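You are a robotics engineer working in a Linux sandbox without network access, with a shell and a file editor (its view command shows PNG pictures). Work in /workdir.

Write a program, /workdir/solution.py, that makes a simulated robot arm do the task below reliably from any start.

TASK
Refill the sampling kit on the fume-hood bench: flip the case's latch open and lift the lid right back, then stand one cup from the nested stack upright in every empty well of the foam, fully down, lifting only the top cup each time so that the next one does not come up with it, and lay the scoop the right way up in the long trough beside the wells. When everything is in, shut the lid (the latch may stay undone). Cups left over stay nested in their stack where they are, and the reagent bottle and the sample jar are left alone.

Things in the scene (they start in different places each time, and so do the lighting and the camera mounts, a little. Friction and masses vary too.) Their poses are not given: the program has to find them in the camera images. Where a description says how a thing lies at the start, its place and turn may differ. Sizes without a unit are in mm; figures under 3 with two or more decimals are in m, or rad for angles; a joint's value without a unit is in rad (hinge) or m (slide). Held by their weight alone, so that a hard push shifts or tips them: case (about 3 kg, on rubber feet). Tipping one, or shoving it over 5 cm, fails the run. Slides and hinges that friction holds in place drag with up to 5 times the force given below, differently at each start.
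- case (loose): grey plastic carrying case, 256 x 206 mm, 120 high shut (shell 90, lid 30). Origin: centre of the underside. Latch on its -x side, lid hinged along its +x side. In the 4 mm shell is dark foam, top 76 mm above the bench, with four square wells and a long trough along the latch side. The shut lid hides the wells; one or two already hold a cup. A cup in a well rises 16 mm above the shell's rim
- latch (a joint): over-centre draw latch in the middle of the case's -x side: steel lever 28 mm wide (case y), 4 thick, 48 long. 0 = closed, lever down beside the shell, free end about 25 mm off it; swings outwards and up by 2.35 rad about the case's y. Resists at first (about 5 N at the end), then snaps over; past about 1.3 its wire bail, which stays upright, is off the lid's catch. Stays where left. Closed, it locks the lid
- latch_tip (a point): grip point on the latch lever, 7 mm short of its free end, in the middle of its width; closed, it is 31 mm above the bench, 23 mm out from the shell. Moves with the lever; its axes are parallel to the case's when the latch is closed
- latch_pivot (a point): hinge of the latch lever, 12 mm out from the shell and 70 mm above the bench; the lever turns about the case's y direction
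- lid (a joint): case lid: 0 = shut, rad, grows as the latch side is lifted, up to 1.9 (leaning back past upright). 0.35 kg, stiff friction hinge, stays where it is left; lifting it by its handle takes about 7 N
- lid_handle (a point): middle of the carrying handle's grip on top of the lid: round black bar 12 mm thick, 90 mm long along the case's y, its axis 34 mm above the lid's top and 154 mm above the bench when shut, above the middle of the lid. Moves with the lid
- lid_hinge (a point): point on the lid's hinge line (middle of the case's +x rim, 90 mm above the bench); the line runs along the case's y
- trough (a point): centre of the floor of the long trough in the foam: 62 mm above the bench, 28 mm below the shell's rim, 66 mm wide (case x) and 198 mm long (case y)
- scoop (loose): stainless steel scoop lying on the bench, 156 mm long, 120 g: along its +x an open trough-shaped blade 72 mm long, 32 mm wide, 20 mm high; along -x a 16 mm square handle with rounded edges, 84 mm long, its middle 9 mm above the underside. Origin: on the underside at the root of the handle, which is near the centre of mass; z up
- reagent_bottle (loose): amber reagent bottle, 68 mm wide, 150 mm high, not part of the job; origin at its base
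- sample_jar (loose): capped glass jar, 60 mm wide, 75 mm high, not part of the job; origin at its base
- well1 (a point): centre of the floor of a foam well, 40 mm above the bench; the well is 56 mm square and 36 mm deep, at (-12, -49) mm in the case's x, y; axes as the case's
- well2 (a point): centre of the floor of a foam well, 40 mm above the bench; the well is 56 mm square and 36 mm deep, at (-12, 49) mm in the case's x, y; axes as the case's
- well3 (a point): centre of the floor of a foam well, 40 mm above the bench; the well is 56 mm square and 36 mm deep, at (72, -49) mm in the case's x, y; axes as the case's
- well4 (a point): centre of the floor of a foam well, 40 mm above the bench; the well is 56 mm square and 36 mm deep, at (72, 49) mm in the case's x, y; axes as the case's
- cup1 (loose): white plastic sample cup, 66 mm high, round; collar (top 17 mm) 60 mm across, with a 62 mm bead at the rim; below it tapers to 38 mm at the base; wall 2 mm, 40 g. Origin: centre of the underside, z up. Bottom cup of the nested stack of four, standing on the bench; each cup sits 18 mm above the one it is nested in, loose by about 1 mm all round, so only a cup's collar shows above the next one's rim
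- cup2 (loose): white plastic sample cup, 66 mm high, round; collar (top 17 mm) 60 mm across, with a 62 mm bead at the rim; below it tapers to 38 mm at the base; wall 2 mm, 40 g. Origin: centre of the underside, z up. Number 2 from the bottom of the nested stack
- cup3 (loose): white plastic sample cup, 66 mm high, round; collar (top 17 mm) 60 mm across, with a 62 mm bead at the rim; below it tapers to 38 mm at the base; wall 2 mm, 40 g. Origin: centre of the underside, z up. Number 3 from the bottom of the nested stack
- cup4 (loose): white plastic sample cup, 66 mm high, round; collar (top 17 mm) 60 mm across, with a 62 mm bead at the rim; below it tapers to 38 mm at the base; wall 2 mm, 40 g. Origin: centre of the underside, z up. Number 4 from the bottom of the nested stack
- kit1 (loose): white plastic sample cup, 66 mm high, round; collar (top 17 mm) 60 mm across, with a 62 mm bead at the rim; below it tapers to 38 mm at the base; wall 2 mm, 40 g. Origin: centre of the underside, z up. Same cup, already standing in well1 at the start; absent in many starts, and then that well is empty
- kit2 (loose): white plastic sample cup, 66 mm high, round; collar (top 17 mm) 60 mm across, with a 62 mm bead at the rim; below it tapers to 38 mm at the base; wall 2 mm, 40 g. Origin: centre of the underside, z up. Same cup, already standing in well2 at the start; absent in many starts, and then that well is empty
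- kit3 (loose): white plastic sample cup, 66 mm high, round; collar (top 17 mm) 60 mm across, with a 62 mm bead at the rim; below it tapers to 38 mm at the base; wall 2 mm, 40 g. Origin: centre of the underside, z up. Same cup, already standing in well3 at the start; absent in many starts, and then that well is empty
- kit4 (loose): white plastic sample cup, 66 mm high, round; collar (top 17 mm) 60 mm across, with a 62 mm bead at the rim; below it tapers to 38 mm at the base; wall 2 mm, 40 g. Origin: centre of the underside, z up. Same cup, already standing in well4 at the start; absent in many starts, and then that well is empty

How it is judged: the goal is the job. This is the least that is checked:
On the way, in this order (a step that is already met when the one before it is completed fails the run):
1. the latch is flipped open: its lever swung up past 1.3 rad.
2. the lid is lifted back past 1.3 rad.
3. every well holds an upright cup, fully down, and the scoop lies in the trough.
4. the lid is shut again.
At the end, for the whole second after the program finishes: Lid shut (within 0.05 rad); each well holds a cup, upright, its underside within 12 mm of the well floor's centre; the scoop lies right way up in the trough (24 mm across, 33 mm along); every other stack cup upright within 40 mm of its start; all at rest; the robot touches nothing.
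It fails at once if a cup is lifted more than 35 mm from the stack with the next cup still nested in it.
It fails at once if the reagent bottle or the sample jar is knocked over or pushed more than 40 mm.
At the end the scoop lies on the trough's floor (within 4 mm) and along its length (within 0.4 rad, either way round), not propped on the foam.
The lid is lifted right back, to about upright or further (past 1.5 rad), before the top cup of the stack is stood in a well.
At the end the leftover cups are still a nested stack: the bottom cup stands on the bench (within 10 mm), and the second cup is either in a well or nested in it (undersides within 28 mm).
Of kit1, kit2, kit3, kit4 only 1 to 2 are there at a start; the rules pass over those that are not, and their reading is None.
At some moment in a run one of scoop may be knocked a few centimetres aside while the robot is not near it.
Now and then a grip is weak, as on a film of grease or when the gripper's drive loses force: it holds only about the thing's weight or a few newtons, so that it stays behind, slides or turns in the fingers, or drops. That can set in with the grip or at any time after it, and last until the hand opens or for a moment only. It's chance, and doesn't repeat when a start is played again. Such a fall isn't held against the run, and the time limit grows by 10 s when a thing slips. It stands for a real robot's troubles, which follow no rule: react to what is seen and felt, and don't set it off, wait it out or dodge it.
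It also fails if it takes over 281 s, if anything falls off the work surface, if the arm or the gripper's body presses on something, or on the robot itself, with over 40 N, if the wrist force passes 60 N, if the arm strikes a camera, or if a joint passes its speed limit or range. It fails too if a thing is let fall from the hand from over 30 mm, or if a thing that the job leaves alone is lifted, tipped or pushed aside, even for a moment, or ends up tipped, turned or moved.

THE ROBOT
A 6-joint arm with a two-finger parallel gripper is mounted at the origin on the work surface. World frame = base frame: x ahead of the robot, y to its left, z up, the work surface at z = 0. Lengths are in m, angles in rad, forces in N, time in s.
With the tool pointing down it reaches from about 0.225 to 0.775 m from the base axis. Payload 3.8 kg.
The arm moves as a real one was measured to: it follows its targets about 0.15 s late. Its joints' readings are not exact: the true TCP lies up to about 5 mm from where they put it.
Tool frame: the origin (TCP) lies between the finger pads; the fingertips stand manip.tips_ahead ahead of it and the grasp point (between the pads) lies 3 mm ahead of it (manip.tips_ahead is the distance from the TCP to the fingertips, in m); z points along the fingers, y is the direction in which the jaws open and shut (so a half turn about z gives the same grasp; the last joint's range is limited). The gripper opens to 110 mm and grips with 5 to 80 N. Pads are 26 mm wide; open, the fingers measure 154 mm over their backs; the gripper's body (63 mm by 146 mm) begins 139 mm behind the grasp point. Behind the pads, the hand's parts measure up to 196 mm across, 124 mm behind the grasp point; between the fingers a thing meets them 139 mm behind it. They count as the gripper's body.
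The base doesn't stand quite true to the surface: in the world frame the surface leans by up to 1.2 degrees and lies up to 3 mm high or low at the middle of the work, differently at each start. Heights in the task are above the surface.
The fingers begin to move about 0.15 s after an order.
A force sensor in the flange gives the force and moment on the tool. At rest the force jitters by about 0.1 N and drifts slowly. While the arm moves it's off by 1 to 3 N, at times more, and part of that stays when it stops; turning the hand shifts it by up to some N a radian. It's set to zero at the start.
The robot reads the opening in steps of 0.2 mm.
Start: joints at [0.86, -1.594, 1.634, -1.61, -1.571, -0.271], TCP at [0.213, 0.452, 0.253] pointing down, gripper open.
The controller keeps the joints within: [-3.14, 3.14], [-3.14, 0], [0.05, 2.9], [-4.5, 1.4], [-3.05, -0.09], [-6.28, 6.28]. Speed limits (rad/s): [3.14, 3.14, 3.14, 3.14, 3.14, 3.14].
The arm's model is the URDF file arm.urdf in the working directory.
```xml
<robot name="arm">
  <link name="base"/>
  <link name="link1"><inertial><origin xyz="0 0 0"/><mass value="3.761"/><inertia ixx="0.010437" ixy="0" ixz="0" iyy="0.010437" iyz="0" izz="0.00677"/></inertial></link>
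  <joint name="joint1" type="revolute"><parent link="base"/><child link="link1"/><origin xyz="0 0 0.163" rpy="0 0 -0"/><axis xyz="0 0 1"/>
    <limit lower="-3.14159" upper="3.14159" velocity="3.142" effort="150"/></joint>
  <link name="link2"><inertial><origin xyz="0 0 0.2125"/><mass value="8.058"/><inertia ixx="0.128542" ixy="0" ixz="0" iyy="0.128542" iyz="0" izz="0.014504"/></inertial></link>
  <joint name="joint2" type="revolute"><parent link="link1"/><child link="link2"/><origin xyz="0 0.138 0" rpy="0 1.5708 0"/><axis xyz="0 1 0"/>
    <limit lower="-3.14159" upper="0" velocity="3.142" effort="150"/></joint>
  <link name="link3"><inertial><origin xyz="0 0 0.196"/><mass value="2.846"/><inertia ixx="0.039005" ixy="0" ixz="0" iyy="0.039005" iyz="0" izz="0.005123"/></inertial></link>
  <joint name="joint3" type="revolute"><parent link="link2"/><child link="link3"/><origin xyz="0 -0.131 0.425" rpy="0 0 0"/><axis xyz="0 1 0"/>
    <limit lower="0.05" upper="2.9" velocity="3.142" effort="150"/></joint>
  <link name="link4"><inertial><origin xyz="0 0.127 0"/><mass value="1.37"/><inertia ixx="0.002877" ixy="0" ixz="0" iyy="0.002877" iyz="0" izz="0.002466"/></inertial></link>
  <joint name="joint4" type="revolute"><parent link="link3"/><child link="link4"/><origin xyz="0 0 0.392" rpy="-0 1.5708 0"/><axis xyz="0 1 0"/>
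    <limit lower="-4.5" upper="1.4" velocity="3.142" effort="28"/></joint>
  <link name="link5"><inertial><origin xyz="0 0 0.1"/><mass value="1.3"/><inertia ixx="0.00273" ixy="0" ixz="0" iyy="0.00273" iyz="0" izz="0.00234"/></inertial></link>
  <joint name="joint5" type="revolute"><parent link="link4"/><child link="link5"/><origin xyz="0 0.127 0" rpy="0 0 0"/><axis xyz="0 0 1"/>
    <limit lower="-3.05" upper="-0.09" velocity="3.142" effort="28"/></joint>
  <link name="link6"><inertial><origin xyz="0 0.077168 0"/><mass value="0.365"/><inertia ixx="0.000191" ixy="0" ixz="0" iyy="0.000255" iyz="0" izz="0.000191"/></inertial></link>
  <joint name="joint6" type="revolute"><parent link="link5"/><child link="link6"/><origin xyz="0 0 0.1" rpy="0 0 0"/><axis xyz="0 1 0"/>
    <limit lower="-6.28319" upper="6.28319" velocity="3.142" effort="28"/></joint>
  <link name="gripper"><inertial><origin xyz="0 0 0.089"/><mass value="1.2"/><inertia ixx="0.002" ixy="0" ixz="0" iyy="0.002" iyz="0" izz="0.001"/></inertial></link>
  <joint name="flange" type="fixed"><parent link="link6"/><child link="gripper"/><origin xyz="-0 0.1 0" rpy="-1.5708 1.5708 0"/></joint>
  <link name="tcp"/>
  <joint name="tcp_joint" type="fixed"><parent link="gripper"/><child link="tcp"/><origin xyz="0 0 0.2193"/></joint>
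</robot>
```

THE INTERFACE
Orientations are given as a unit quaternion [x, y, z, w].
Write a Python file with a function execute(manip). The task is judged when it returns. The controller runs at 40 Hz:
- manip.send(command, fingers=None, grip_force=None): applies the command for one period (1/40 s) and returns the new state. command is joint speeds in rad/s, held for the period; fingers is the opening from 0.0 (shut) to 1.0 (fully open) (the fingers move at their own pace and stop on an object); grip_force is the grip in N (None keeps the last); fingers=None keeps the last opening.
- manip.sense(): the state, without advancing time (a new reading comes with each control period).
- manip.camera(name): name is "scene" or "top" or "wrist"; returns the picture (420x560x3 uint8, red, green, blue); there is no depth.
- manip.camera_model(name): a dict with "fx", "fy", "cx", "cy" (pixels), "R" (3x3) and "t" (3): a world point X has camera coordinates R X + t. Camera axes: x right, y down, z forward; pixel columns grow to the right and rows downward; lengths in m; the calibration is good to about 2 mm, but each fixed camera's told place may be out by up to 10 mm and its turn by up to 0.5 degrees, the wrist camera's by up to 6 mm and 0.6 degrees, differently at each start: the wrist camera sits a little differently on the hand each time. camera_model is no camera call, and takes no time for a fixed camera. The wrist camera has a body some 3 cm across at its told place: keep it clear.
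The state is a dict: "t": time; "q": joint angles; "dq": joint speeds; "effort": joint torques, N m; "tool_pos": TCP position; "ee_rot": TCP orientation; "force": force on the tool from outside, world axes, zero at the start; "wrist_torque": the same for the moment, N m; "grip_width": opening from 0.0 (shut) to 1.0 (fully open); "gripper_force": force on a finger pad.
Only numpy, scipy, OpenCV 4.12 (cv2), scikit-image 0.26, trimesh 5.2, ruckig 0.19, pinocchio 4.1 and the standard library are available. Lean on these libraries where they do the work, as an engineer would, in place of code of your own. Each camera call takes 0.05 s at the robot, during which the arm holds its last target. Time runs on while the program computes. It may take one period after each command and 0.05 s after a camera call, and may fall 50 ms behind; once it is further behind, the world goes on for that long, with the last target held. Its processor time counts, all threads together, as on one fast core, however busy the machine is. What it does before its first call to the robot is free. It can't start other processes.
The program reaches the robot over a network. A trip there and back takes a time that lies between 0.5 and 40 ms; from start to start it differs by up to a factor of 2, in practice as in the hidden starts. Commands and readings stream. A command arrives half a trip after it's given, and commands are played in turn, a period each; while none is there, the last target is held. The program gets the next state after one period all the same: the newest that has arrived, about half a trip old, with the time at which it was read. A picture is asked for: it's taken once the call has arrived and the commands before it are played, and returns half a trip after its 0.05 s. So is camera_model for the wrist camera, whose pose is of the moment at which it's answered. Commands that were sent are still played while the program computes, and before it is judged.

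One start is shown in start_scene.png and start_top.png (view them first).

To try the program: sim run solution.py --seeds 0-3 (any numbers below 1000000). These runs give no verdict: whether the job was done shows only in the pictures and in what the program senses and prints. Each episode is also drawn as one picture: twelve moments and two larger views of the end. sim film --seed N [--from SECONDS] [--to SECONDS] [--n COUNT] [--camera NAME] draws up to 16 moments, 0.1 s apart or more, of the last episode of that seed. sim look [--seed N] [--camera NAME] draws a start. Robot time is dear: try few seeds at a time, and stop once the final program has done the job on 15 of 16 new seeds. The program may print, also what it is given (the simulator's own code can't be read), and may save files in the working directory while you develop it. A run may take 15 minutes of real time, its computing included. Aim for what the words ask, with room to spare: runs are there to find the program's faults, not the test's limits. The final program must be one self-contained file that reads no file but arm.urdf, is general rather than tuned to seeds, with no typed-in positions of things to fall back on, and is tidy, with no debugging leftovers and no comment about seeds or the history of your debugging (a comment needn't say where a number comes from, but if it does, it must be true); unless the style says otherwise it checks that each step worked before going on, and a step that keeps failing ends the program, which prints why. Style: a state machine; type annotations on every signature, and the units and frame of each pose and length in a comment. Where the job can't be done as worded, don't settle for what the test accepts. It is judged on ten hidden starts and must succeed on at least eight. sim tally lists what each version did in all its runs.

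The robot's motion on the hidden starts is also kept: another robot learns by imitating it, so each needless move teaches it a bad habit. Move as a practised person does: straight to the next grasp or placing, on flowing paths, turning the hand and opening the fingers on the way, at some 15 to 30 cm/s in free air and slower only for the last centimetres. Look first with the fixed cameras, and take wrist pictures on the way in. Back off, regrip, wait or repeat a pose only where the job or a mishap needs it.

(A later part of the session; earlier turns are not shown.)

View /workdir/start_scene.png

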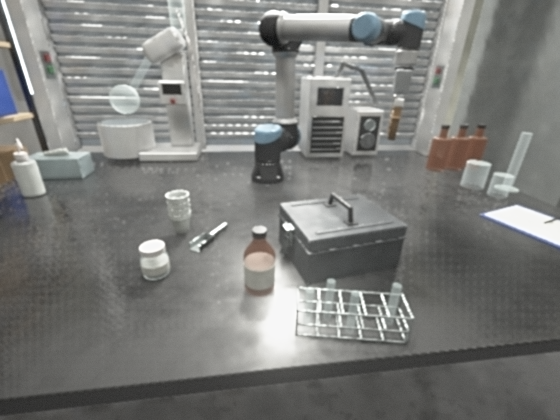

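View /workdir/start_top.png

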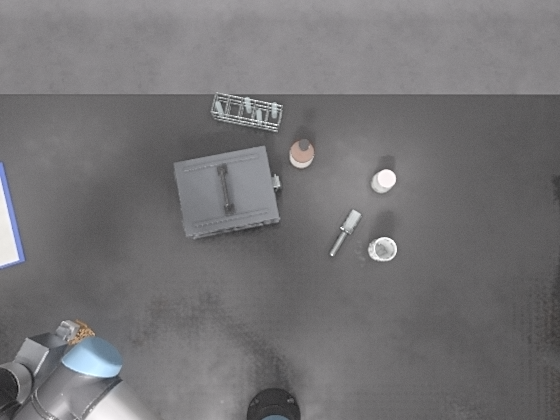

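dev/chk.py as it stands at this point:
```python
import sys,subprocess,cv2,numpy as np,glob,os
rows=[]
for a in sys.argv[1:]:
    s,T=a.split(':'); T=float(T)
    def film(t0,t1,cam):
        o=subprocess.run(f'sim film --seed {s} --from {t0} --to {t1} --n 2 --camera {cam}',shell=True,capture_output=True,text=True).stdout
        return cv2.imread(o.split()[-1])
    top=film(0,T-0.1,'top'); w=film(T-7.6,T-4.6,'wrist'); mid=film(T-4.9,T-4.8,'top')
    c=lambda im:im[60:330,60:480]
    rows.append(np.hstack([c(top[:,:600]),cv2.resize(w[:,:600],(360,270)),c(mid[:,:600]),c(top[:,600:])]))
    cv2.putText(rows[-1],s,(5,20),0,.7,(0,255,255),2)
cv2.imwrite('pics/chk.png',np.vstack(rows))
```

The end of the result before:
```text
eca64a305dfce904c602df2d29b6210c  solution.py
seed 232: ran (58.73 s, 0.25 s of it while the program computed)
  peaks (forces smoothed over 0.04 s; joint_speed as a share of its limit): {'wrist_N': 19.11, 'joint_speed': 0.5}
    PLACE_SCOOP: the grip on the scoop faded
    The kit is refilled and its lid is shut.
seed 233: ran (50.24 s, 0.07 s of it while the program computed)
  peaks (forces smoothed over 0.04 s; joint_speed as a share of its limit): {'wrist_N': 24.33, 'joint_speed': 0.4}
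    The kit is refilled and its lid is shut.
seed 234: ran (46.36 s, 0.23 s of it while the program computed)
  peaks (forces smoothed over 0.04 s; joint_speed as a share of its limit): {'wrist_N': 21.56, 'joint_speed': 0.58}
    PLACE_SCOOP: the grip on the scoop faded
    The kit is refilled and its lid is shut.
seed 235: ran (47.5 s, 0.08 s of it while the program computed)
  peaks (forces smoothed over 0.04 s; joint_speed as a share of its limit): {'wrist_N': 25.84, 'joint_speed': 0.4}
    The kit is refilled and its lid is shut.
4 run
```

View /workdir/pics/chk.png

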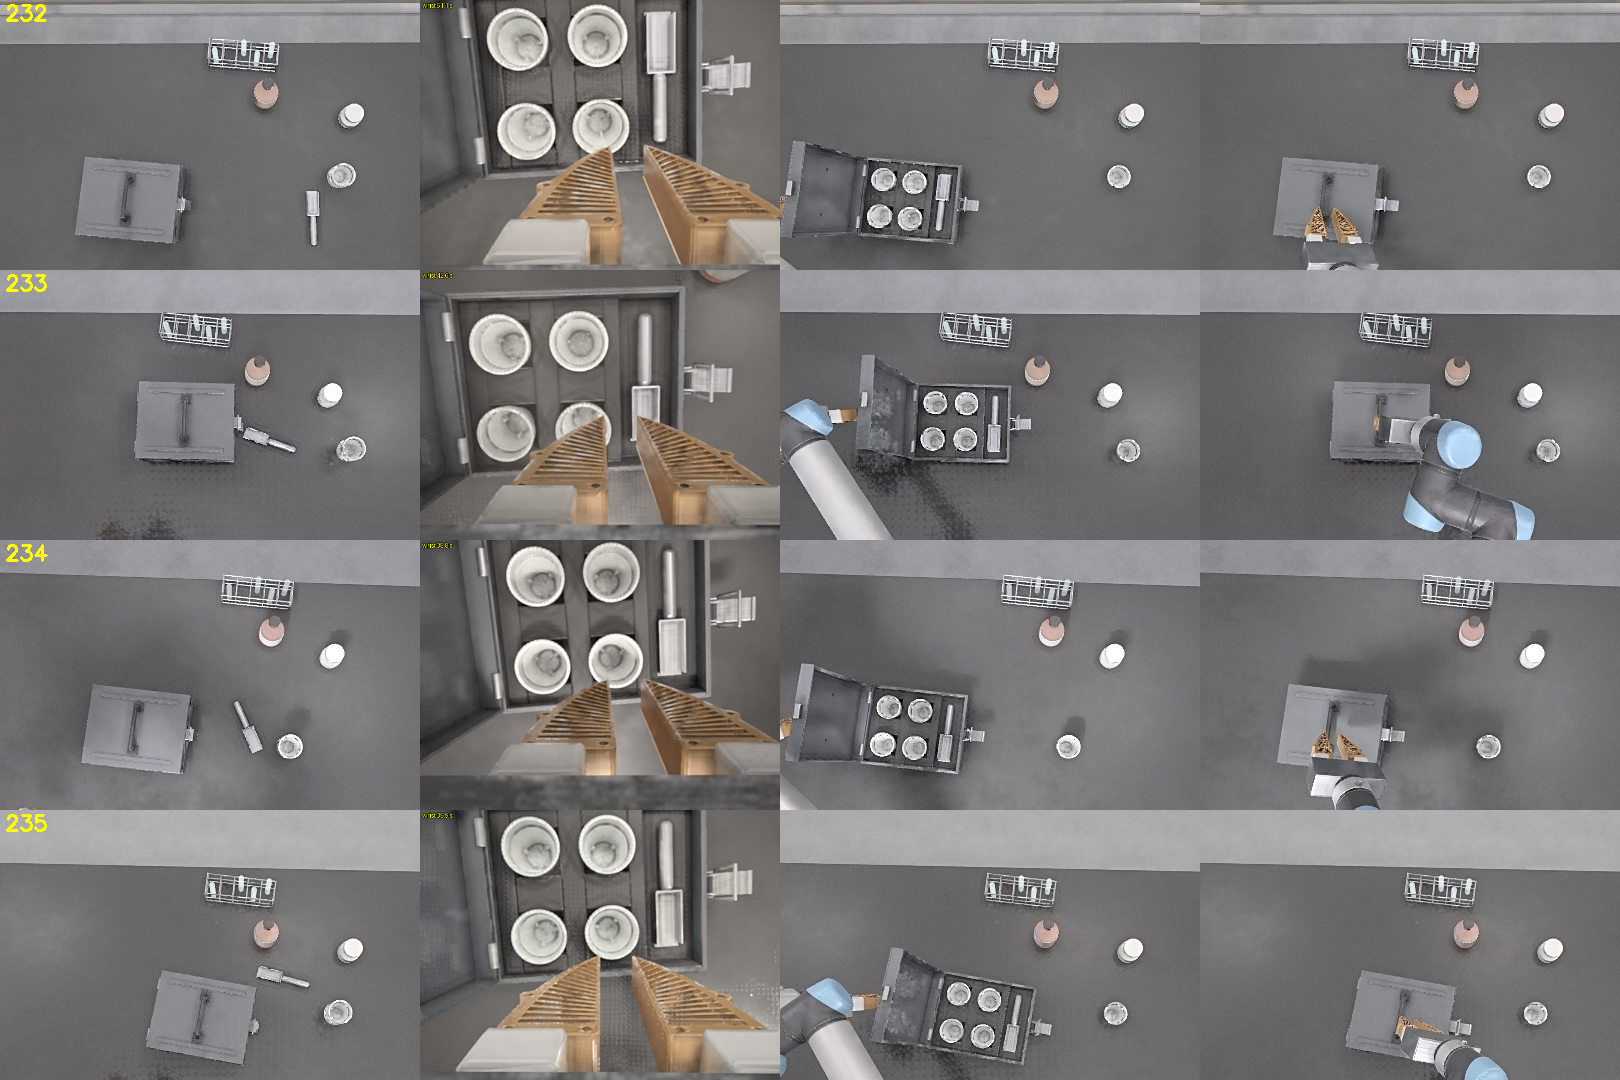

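```bash
cd /workdir/dev; python3 - <<'E'
import pickle,numpy as np,glob
for f in sorted(glob.glob('../data/r_*.pkl')):
    log=pickle.load(open(f,'rb'))['log']
    fing=np.array([l[1] for l in log]); F=np.array([l[2]['gripper_force'] for l in log]); w=np.array([l[2]['grip_width']*110 for l in log])
    for i in range(1,len(log)):
        if fing[i]==0 and 0.25<fing[i-1]<0.32 and F[i:i+30].max()>24:
            print(f[8:14],' '.join('%.0f/%.0f'%(a,b) for a,b in zip(w[i+6:i+16],F[i+6:i+16])),'| min later',F[i+16:i+100].min().round(1))
E
cd ..; sim run solution.py --seeds 236-239 | tee /tmp/o.txt | grep -v "drawn\|printed"; python3 dev/chk.py $(grep -oP '^seed \K\d+: ran \([\d.]+' /tmp/o.txt | sed 's/ ran (//')
```

View /workdir/pics/chk.png

```text
r_1141 27/0 21/0 13/3 9/25 9/25 9/25 9/25 9/25 9/25 9/25 | min later 25.0
r_1264 25/0 19/0 13/24 13/24 13/24 13/24 13/24 13/24 13/24 13/24 | min later 24.0
r_1626 31/0 25/0 17/2 14/25 14/25 14/25 14/25 14/25 14/25 14/25 | min later 25.0
r_1847 31/0 25/0 17/0 14/25 14/25 14/25 14/25 14/25 14/25 14/25 | min later 24.9
r_1902 25/0 19/0 13/26 12/25 12/25 12/25 12/25 12/25 12/25 12/25 | min later 24.8
r_1952 31/0 25/0 17/1 13/25 13/25 13/25 13/25 13/25 13/25 13/25 | min later 24.4
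r_2169 31/0 25/0 17/0 12/25 12/25 12/25 12/25 12/25 12/25 12/25 | min later 25.0
r_2937 31/0 25/0 17/1 13/25 12/25 12/25 12/25 12/25 12/25 12/25 | min later 25.0
r_3017 31/0 25/0 17/2 14/25 14/25 14/25 14/25 14/25 14/25 14/25 | min later 25.0
r_384. 25/0 19/1 13/25 13/25 13/25 13/25 13/25 13/25 13/25 13/25 | min later 24.6
r_4350 25/2 19/2 15/25 14/25 14/25 14/25 14/25 14/25 14/25 14/25 | min later 25.0
r_4367 31/0 25/0 17/0 14/25 14/25 14/25 14/25 14/25 14/25 14/25 | min later 25.0
r_5394 27/0 21/0 13/2 9/25 9/25 9/25 9/25 9/25 9/25 9/25 | min later 25.0
r_7490 31/0 25/0 17/0 14/25 14/25 14/25 14/25 14/25 14/25 14/25 | min later 24.9
r_9392 31/0 25/0 17/0 14/25 14/25 14/25 14/25 14/25 14/25 14/25 | min later 25.0
r_9612 31/0 25/0 17/0 13/25 13/25 13/25 13/25 13/25 13/25 13/25 | min later 25.0
r_9970 31/0 25/0 17/1 14/25 14/25 14/25 14/25 14/25 14/25 14/25 | min later 25.0
seed 236: ran (45.53 s, 0.23 s of it while the program computed)
  peaks (forces smoothed over 0.04 s; joint_speed as a share of its limit): {'wrist_N': 25.05, 'joint_speed': 0.44}
    PLACE_CUP: the grip on the cup faded
    The kit is refilled and its lid is shut.
seed 237: ran (42.32 s, 0.14 s of it while the program computed)
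  peaks (forces smoothed over 0.04 s; joint_speed as a share of its limit): {'wrist_N': 24.7, 'joint_speed': 0.4}
    The kit is refilled and its lid is shut.
seed 238: ran (44.98 s, 0.18 s of it while the program computed)
  peaks (forces smoothed over 0.04 s; joint_speed as a share of its limit): {'wrist_N': 23.58, 'joint_speed': 0.53}
    The kit is refilled and its lid is shut.
seed 239: ran (54.33 s, 0.06 s of it while the program computed)
  peaks (forces smoothed over 0.04 s; joint_speed as a share of its limit): {'wrist_N': 19.71, 'joint_speed': 0.57}
    PLACE_CUP: the grip on the cup faded
    PLACE_CUP: the grip on the cup faded
    The kit is refilled and its lid is shut.
4 run
```

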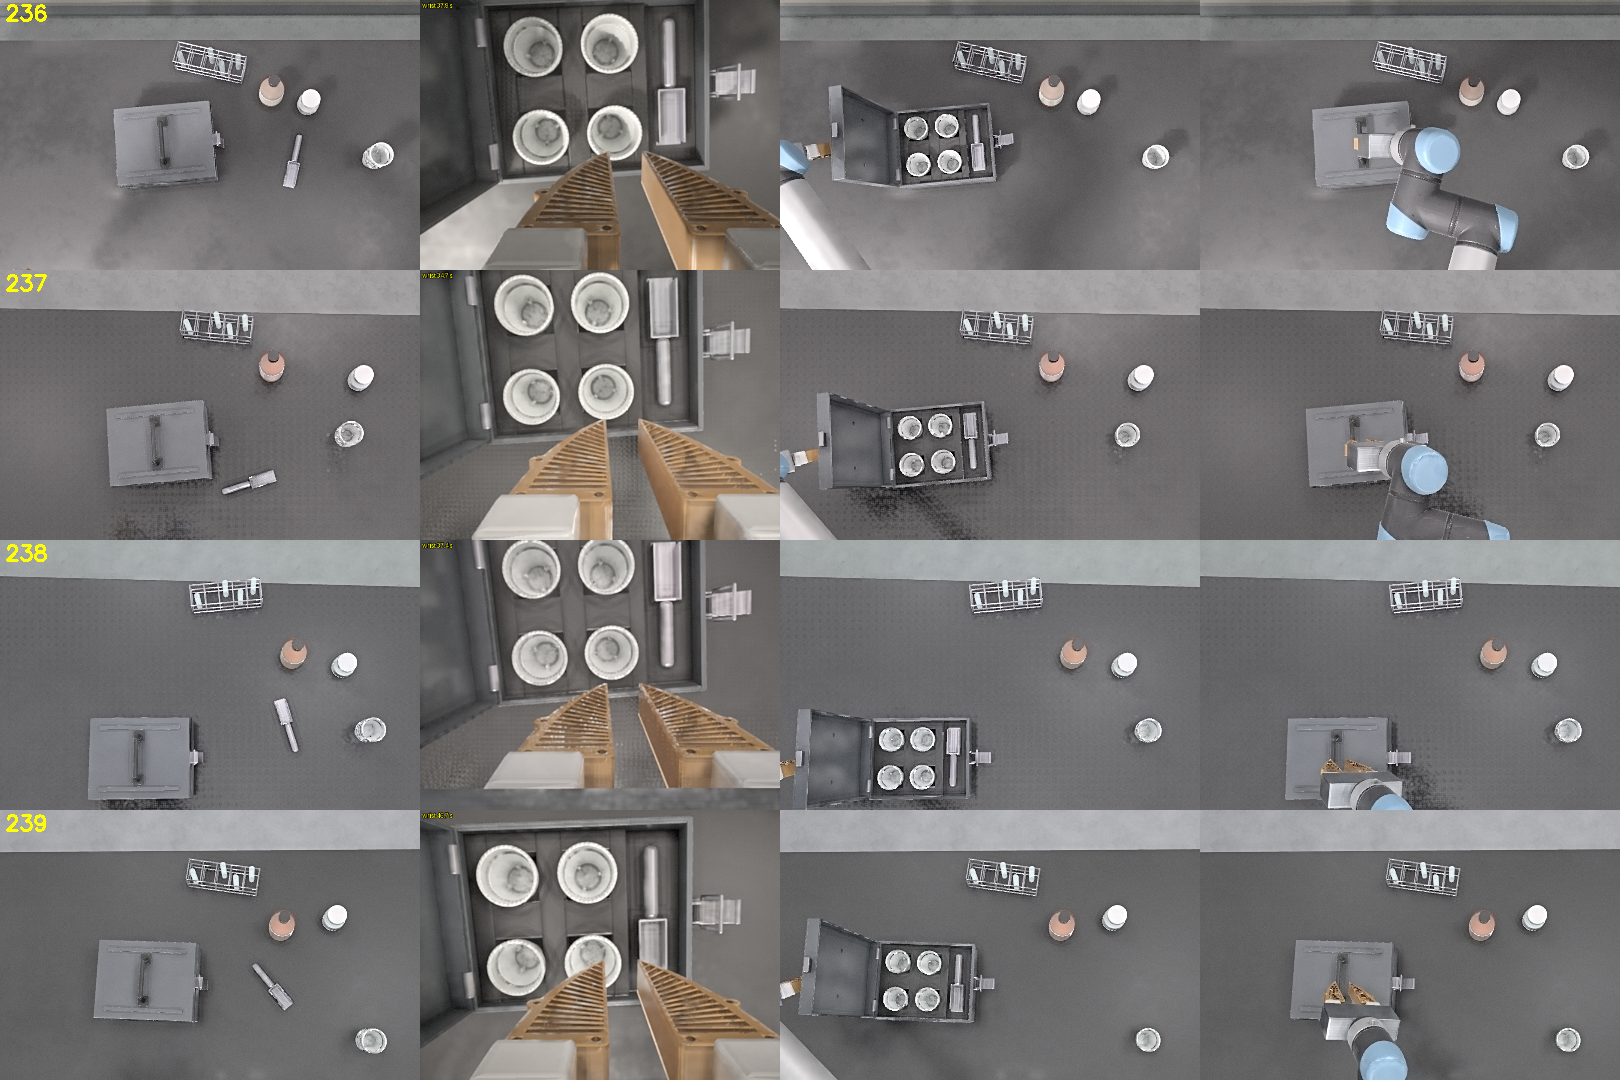

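```bash
cd /workdir; sim run solution.py --seeds 240-243 | tee /tmp/o.txt | grep -v "drawn\|printed"; python3 dev/chk.py $(grep -oP '^seed \K\d+: ran \([\d.]+' /tmp/o.txt | sed 's/ ran (//')
```

View /workdir/pics/chk.png

```text
seed 240: ran (42.93 s, 0.23 s of it while the program computed)
  peaks (forces smoothed over 0.04 s; joint_speed as a share of its limit): {'wrist_N': 22.9, 'joint_speed': 0.41}
    The kit is refilled and its lid is shut.
seed 241: ran (44.83 s, 0.07 s of it while the program computed)
  peaks (forces smoothed over 0.04 s; joint_speed as a share of its limit): {'wrist_N': 21.87, 'joint_speed': 0.43}
    PLACE_CUP: the grip on the cup faded
    The kit is refilled and its lid is shut.
seed 242: ran (46.61 s, 0.11 s of it while the program computed)
  peaks (forces smoothed over 0.04 s; joint_speed as a share of its limit): {'wrist_N': 19.49, 'joint_speed': 0.55}
    PLACE_CUP: the grip on the cup faded
    The kit is refilled and its lid is shut.
seed 243: ran (54.53 s, 0.32 s of it while the program computed)
  peaks (forces smoothed over 0.04 s; joint_speed as a share of its limit): {'wrist_N': 26.27, 'joint_speed': 0.39}
    The kit is refilled and its lid is shut.
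4 run
```

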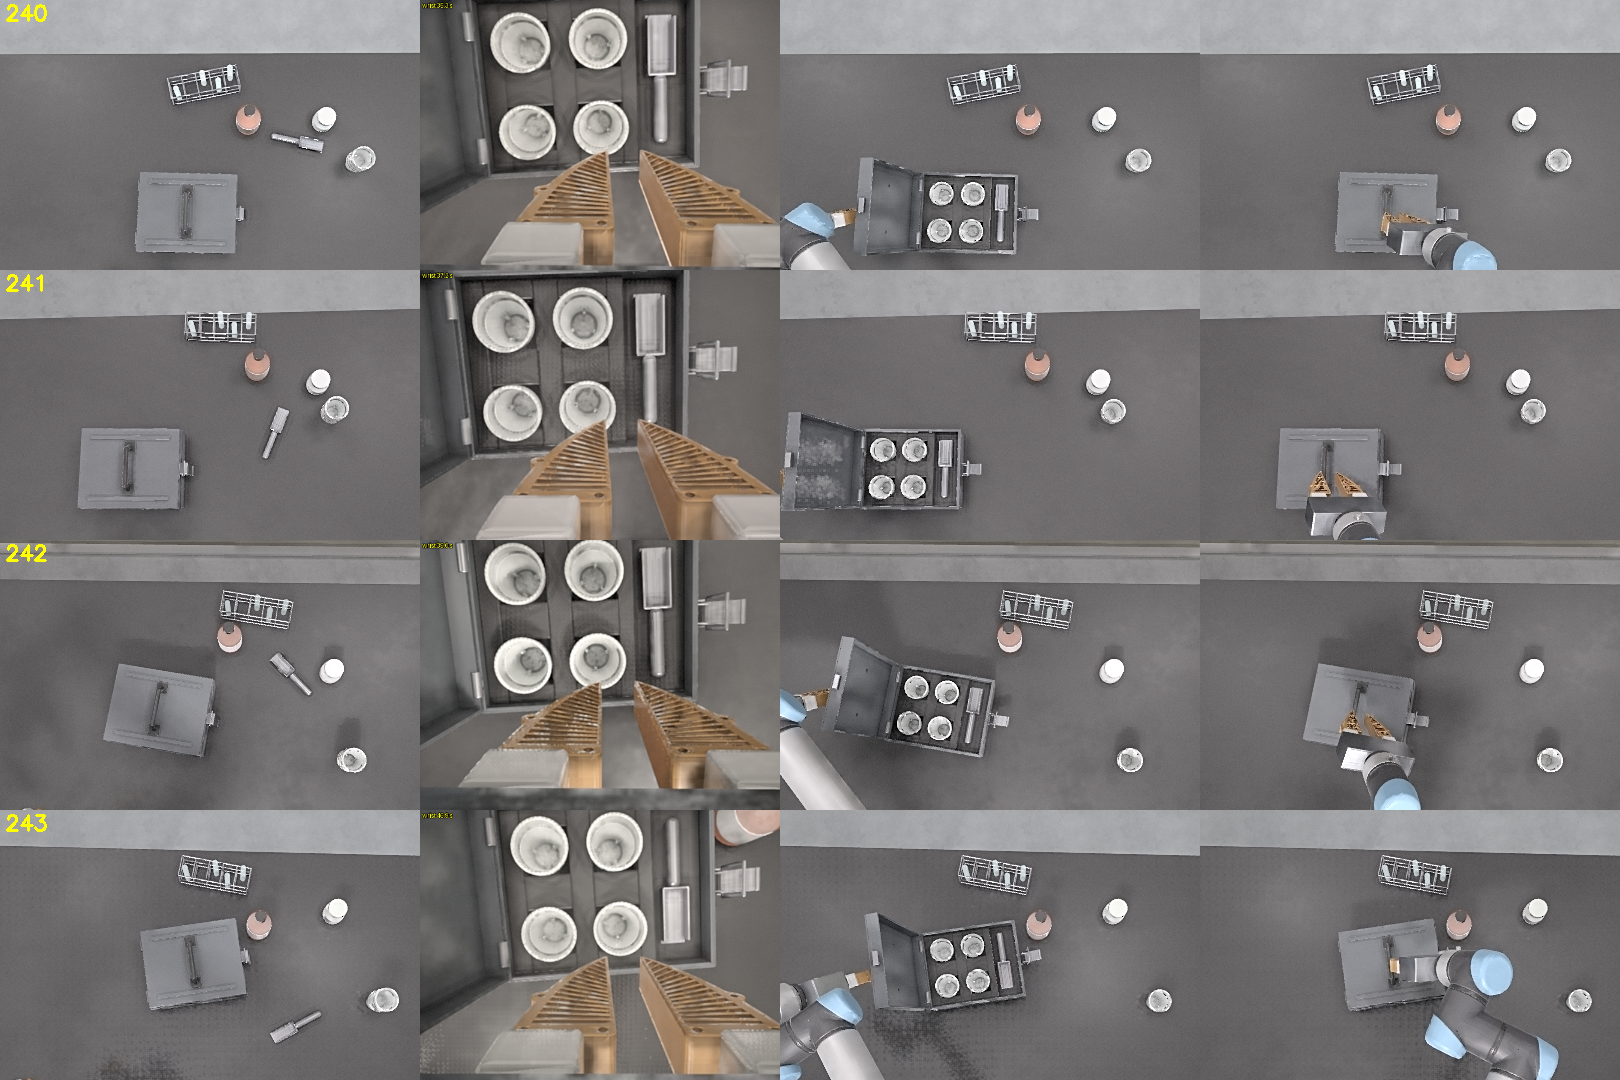

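```bash
cd /workdir; sim run solution.py --seeds 244-247 | tee /tmp/o.txt | grep -v "drawn\|printed"; python3 dev/chk.py $(grep -oP '^seed \K\d+: ran \([\d.]+' /tmp/o.txt | sed 's/ ran (//'); md5sum solution.py; sim tally
```

View /workdir/pics/chk.png

```text
seed 244: ran (44.44 s, 0.1 s of it while the program computed)
  peaks (forces smoothed over 0.04 s; joint_speed as a share of its limit): {'wrist_N': 20.22, 'joint_speed': 0.58}
    PLACE_CUP: the grip on the cup faded
    The kit is refilled and its lid is shut.
seed 245: ran (60.71 s, 0.14 s of it while the program computed)
  peaks (forces smoothed over 0.04 s; joint_speed as a share of its limit): {'wrist_N': 17.25, 'joint_speed': 0.58}
    PLACE_SCOOP: the scoop has come loose in the fingers
    The kit is refilled and its lid is shut.
seed 246: ran (53.33 s, 0.29 s of it while the program computed)
  peaks (forces smoothed over 0.04 s; joint_speed as a share of its limit): {'wrist_N': 24.09, 'joint_speed': 0.61}
    The kit is refilled and its lid is shut.
seed 247: ran (44.01 s, 0.1 s of it while the program computed)
  peaks (forces smoothed over 0.04 s; joint_speed as a share of its limit): {'wrist_N': 24.68, 'joint_speed': 0.39}
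    The kit is refilled and its lid is shut.
4 run
eca64a305dfce904c602df2d29b6210c  solution.py
versions 1-4: 26 runs
version 5, dev/run.py: 14 runs, on seeds 0-5,200,212-213,230; peak wrist force 62 N, highest fall 2 mm, largest shift of a thing to be left alone 0 mm
version 6, dev/run.py: 14 runs, on seeds 0-2,5,115,129,158,174,176,200; peak wrist force 32 N, highest fall 1 mm, largest shift of a thing to be left alone 0 mm
version 7, dev/inj.py: 6 runs, on seeds 3-4; peak wrist force 30 N, highest fall 118 mm, largest shift of a thing to be left alone 0 mm
version 8, dev/inj.py: 12 runs, on seeds 0,2-3,129,230; peak wrist force 44 N, highest fall 29 mm, largest shift of a thing to be left alone 0 mm
version 9, solution.py: 4 runs, on seeds 200-203; peak wrist force 26 N, highest fall 1 mm, largest shift of a thing to be left alone 0 mm
version 10, solution.py: 4 runs, on seeds 204-207; peak wrist force 25 N, highest fall 2 mm, largest shift of a thing to be left alone 0 mm
version 11, dev/run.py: 1 runs, on seeds 207; peak wrist force 22 N, highest fall 0 mm, largest shift of a thing to be left alone 0 mm
version 12, solution.py: 8 runs, on seeds 208-215; peak wrist force 38 N, highest fall 2 mm, largest shift of a thing to be left alone 0 mm
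version 13, solution.py: 4 runs, on seeds 216-219; peak wrist force 26 N, highest fall 1 mm, largest shift of a thing to be left alone 0 mm
version 14, dev/run2.py: 4 runs, on seeds 174,176,219; peak wrist force 27 N, highest fall 1 mm, largest shift of a thing to be left alone 0 mm
version 15, solution.py: 12 runs, on seeds 220-231; peak wrist force 27 N, highest fall 2 mm, largest shift of a thing to be left alone 0 mm
version 16, solution.py as it stands: 16 runs, on seeds 232-247; peak wrist force 26 N, highest fall 1 mm, largest shift of a thing to be left alone 0 mm
```

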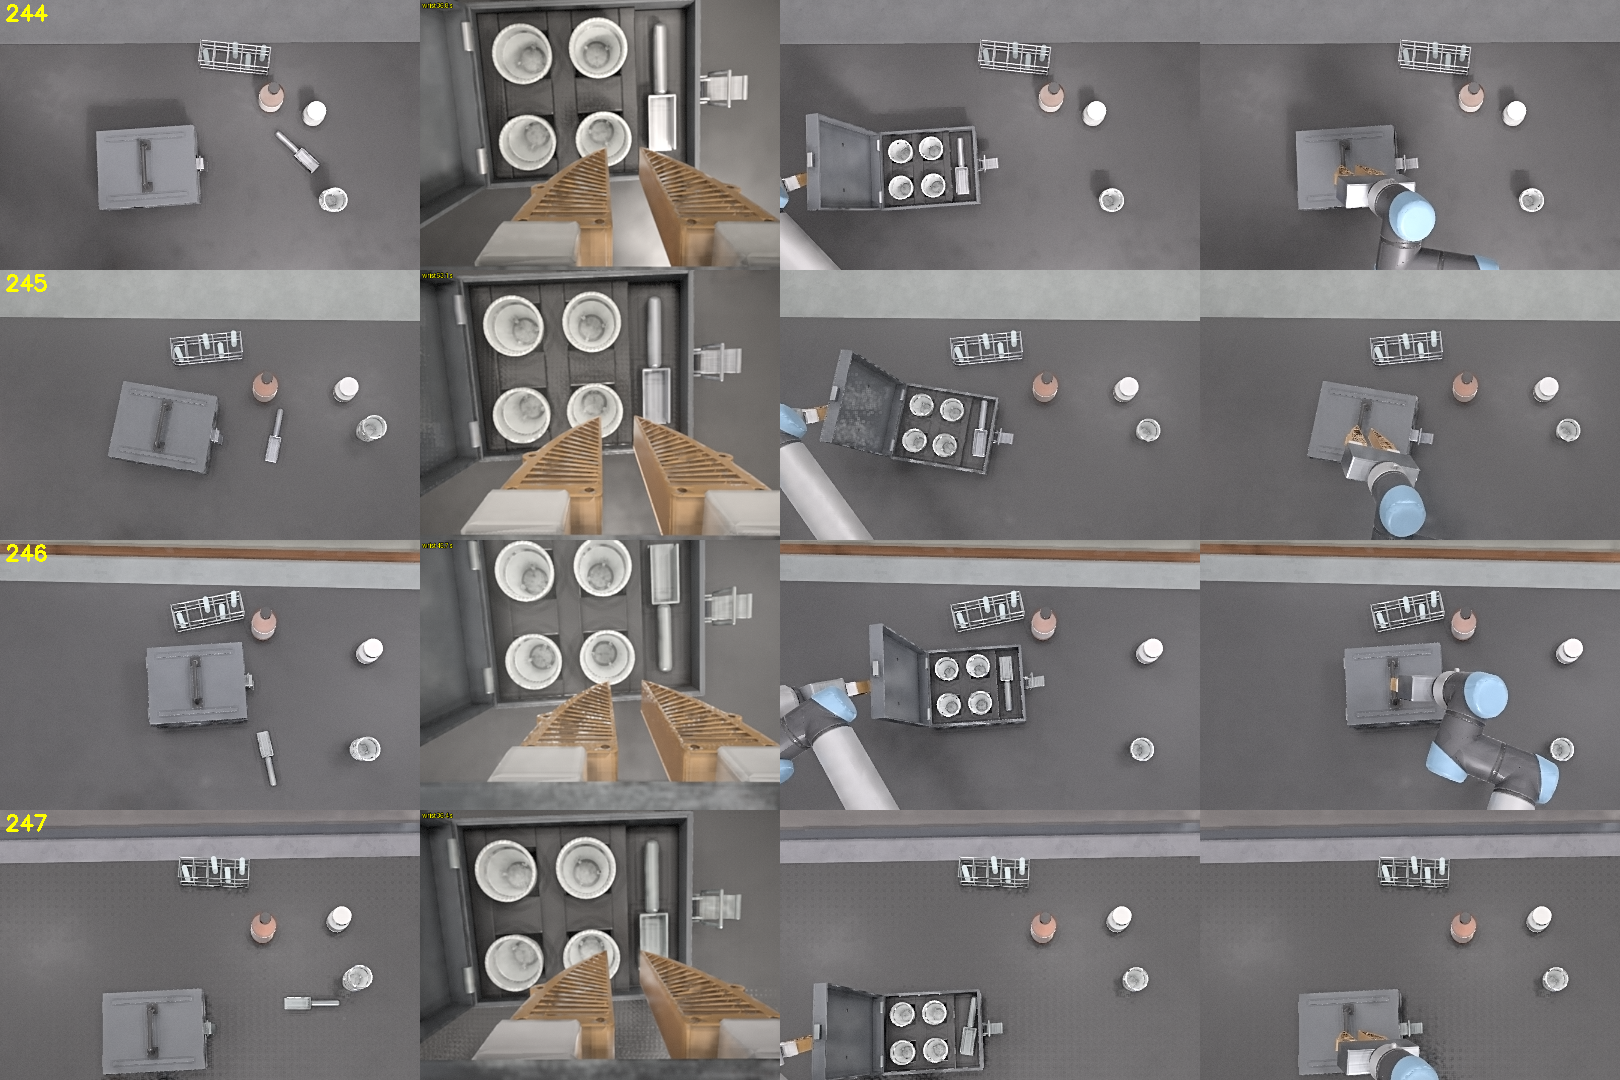

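```bash
cd /workdir; a=$(sim film --seed 247 --from 31 --to 36.6 --n 12 --camera wrist | awk '{print $2}'); b=$(sim film --seed 247 --from 36.0 --to 36.2 --n 2 --camera wrist| awk '{print $2}'); c=$(sim film --seed 247 --from 38.9 --to 39.1 --n 2 --camera top| awk '{print $2}'); python3 -c "
import cv2,numpy as np
t=cv2.resize(cv2.imread('$c')[225:337,120:270],(600,450),interpolation=cv2.INTER_CUBIC)
cv2.imwrite('pics/t.png',np.vstack([cv2.imread('$a'),np.hstack([cv2.imread('$b')[:,600:],t])]))"
```

View /workdir/pics/t.png

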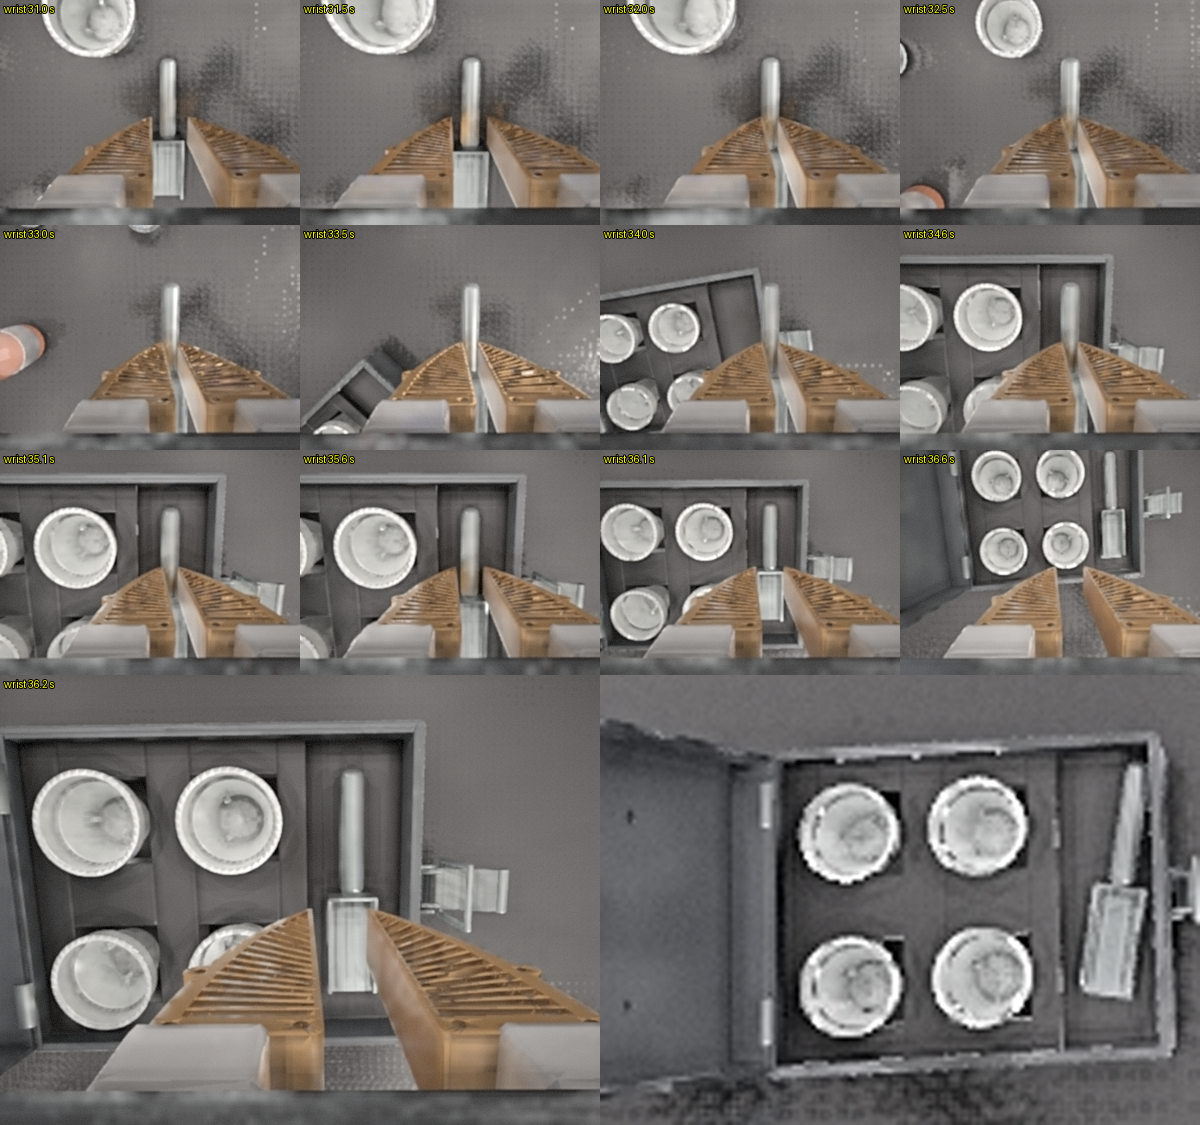

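```bash
cd /workdir; python3 dev/chk.py 201:51.22 202:43.77 203:45.65; grep -n "open(\|^import\|^from\|urdf" solution.py
```

View /workdir/pics/chk.png

```text
11:from __future__ import annotations
13:from collections import Counter, deque
14:from dataclasses import dataclass, field, replace
15:from enum import Enum, auto
16:from itertools import product
17:from typing import Any, Callable, Iterable, Sequence
19:import cv2
20:import numpy as np
21:import pinocchio as pin
182:        self.model = pin.buildModelFromUrdf("arm.urdf")
```

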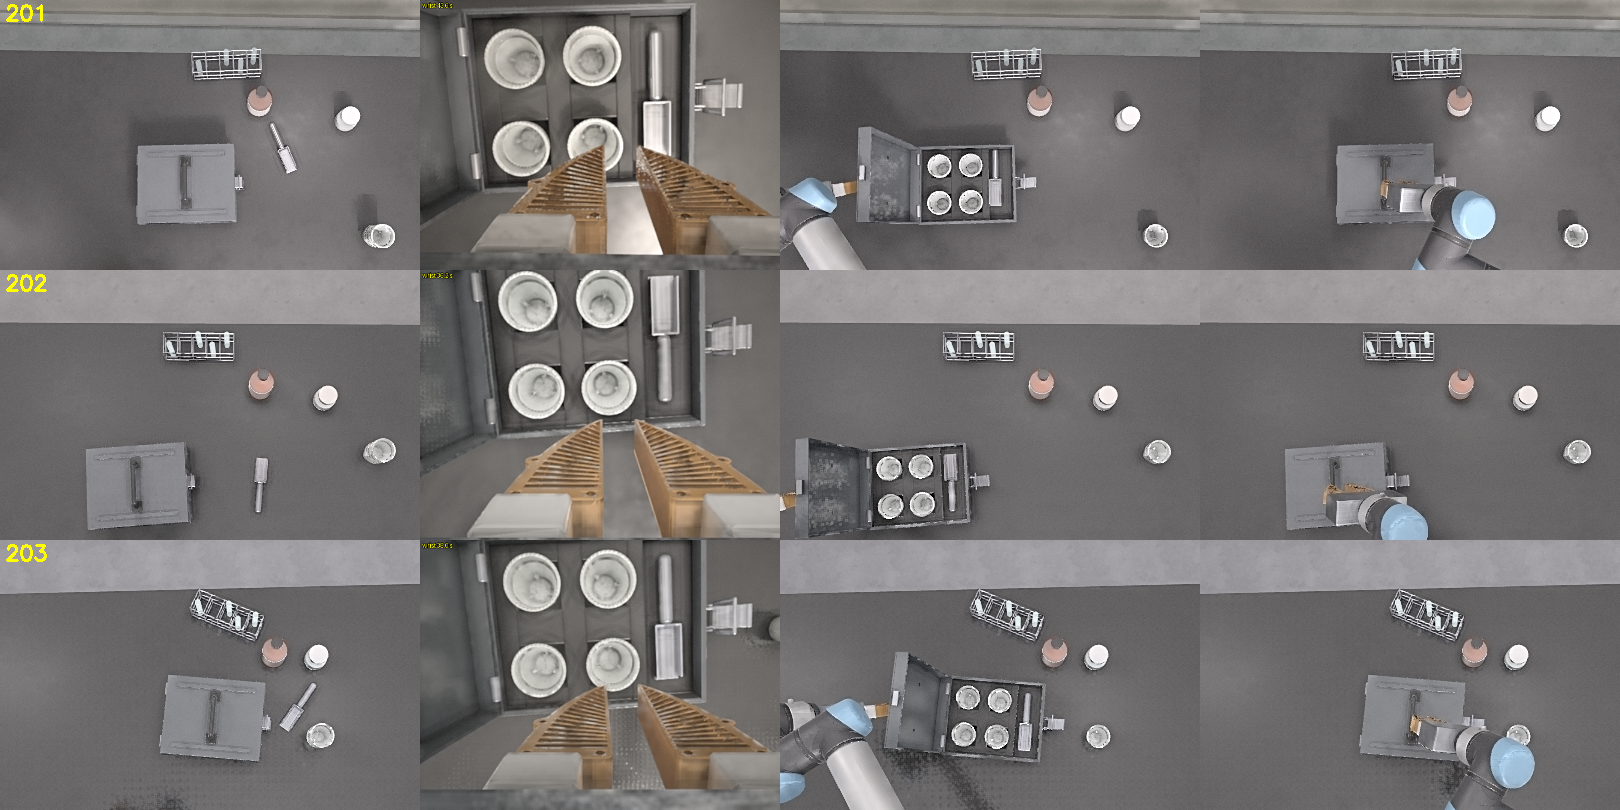

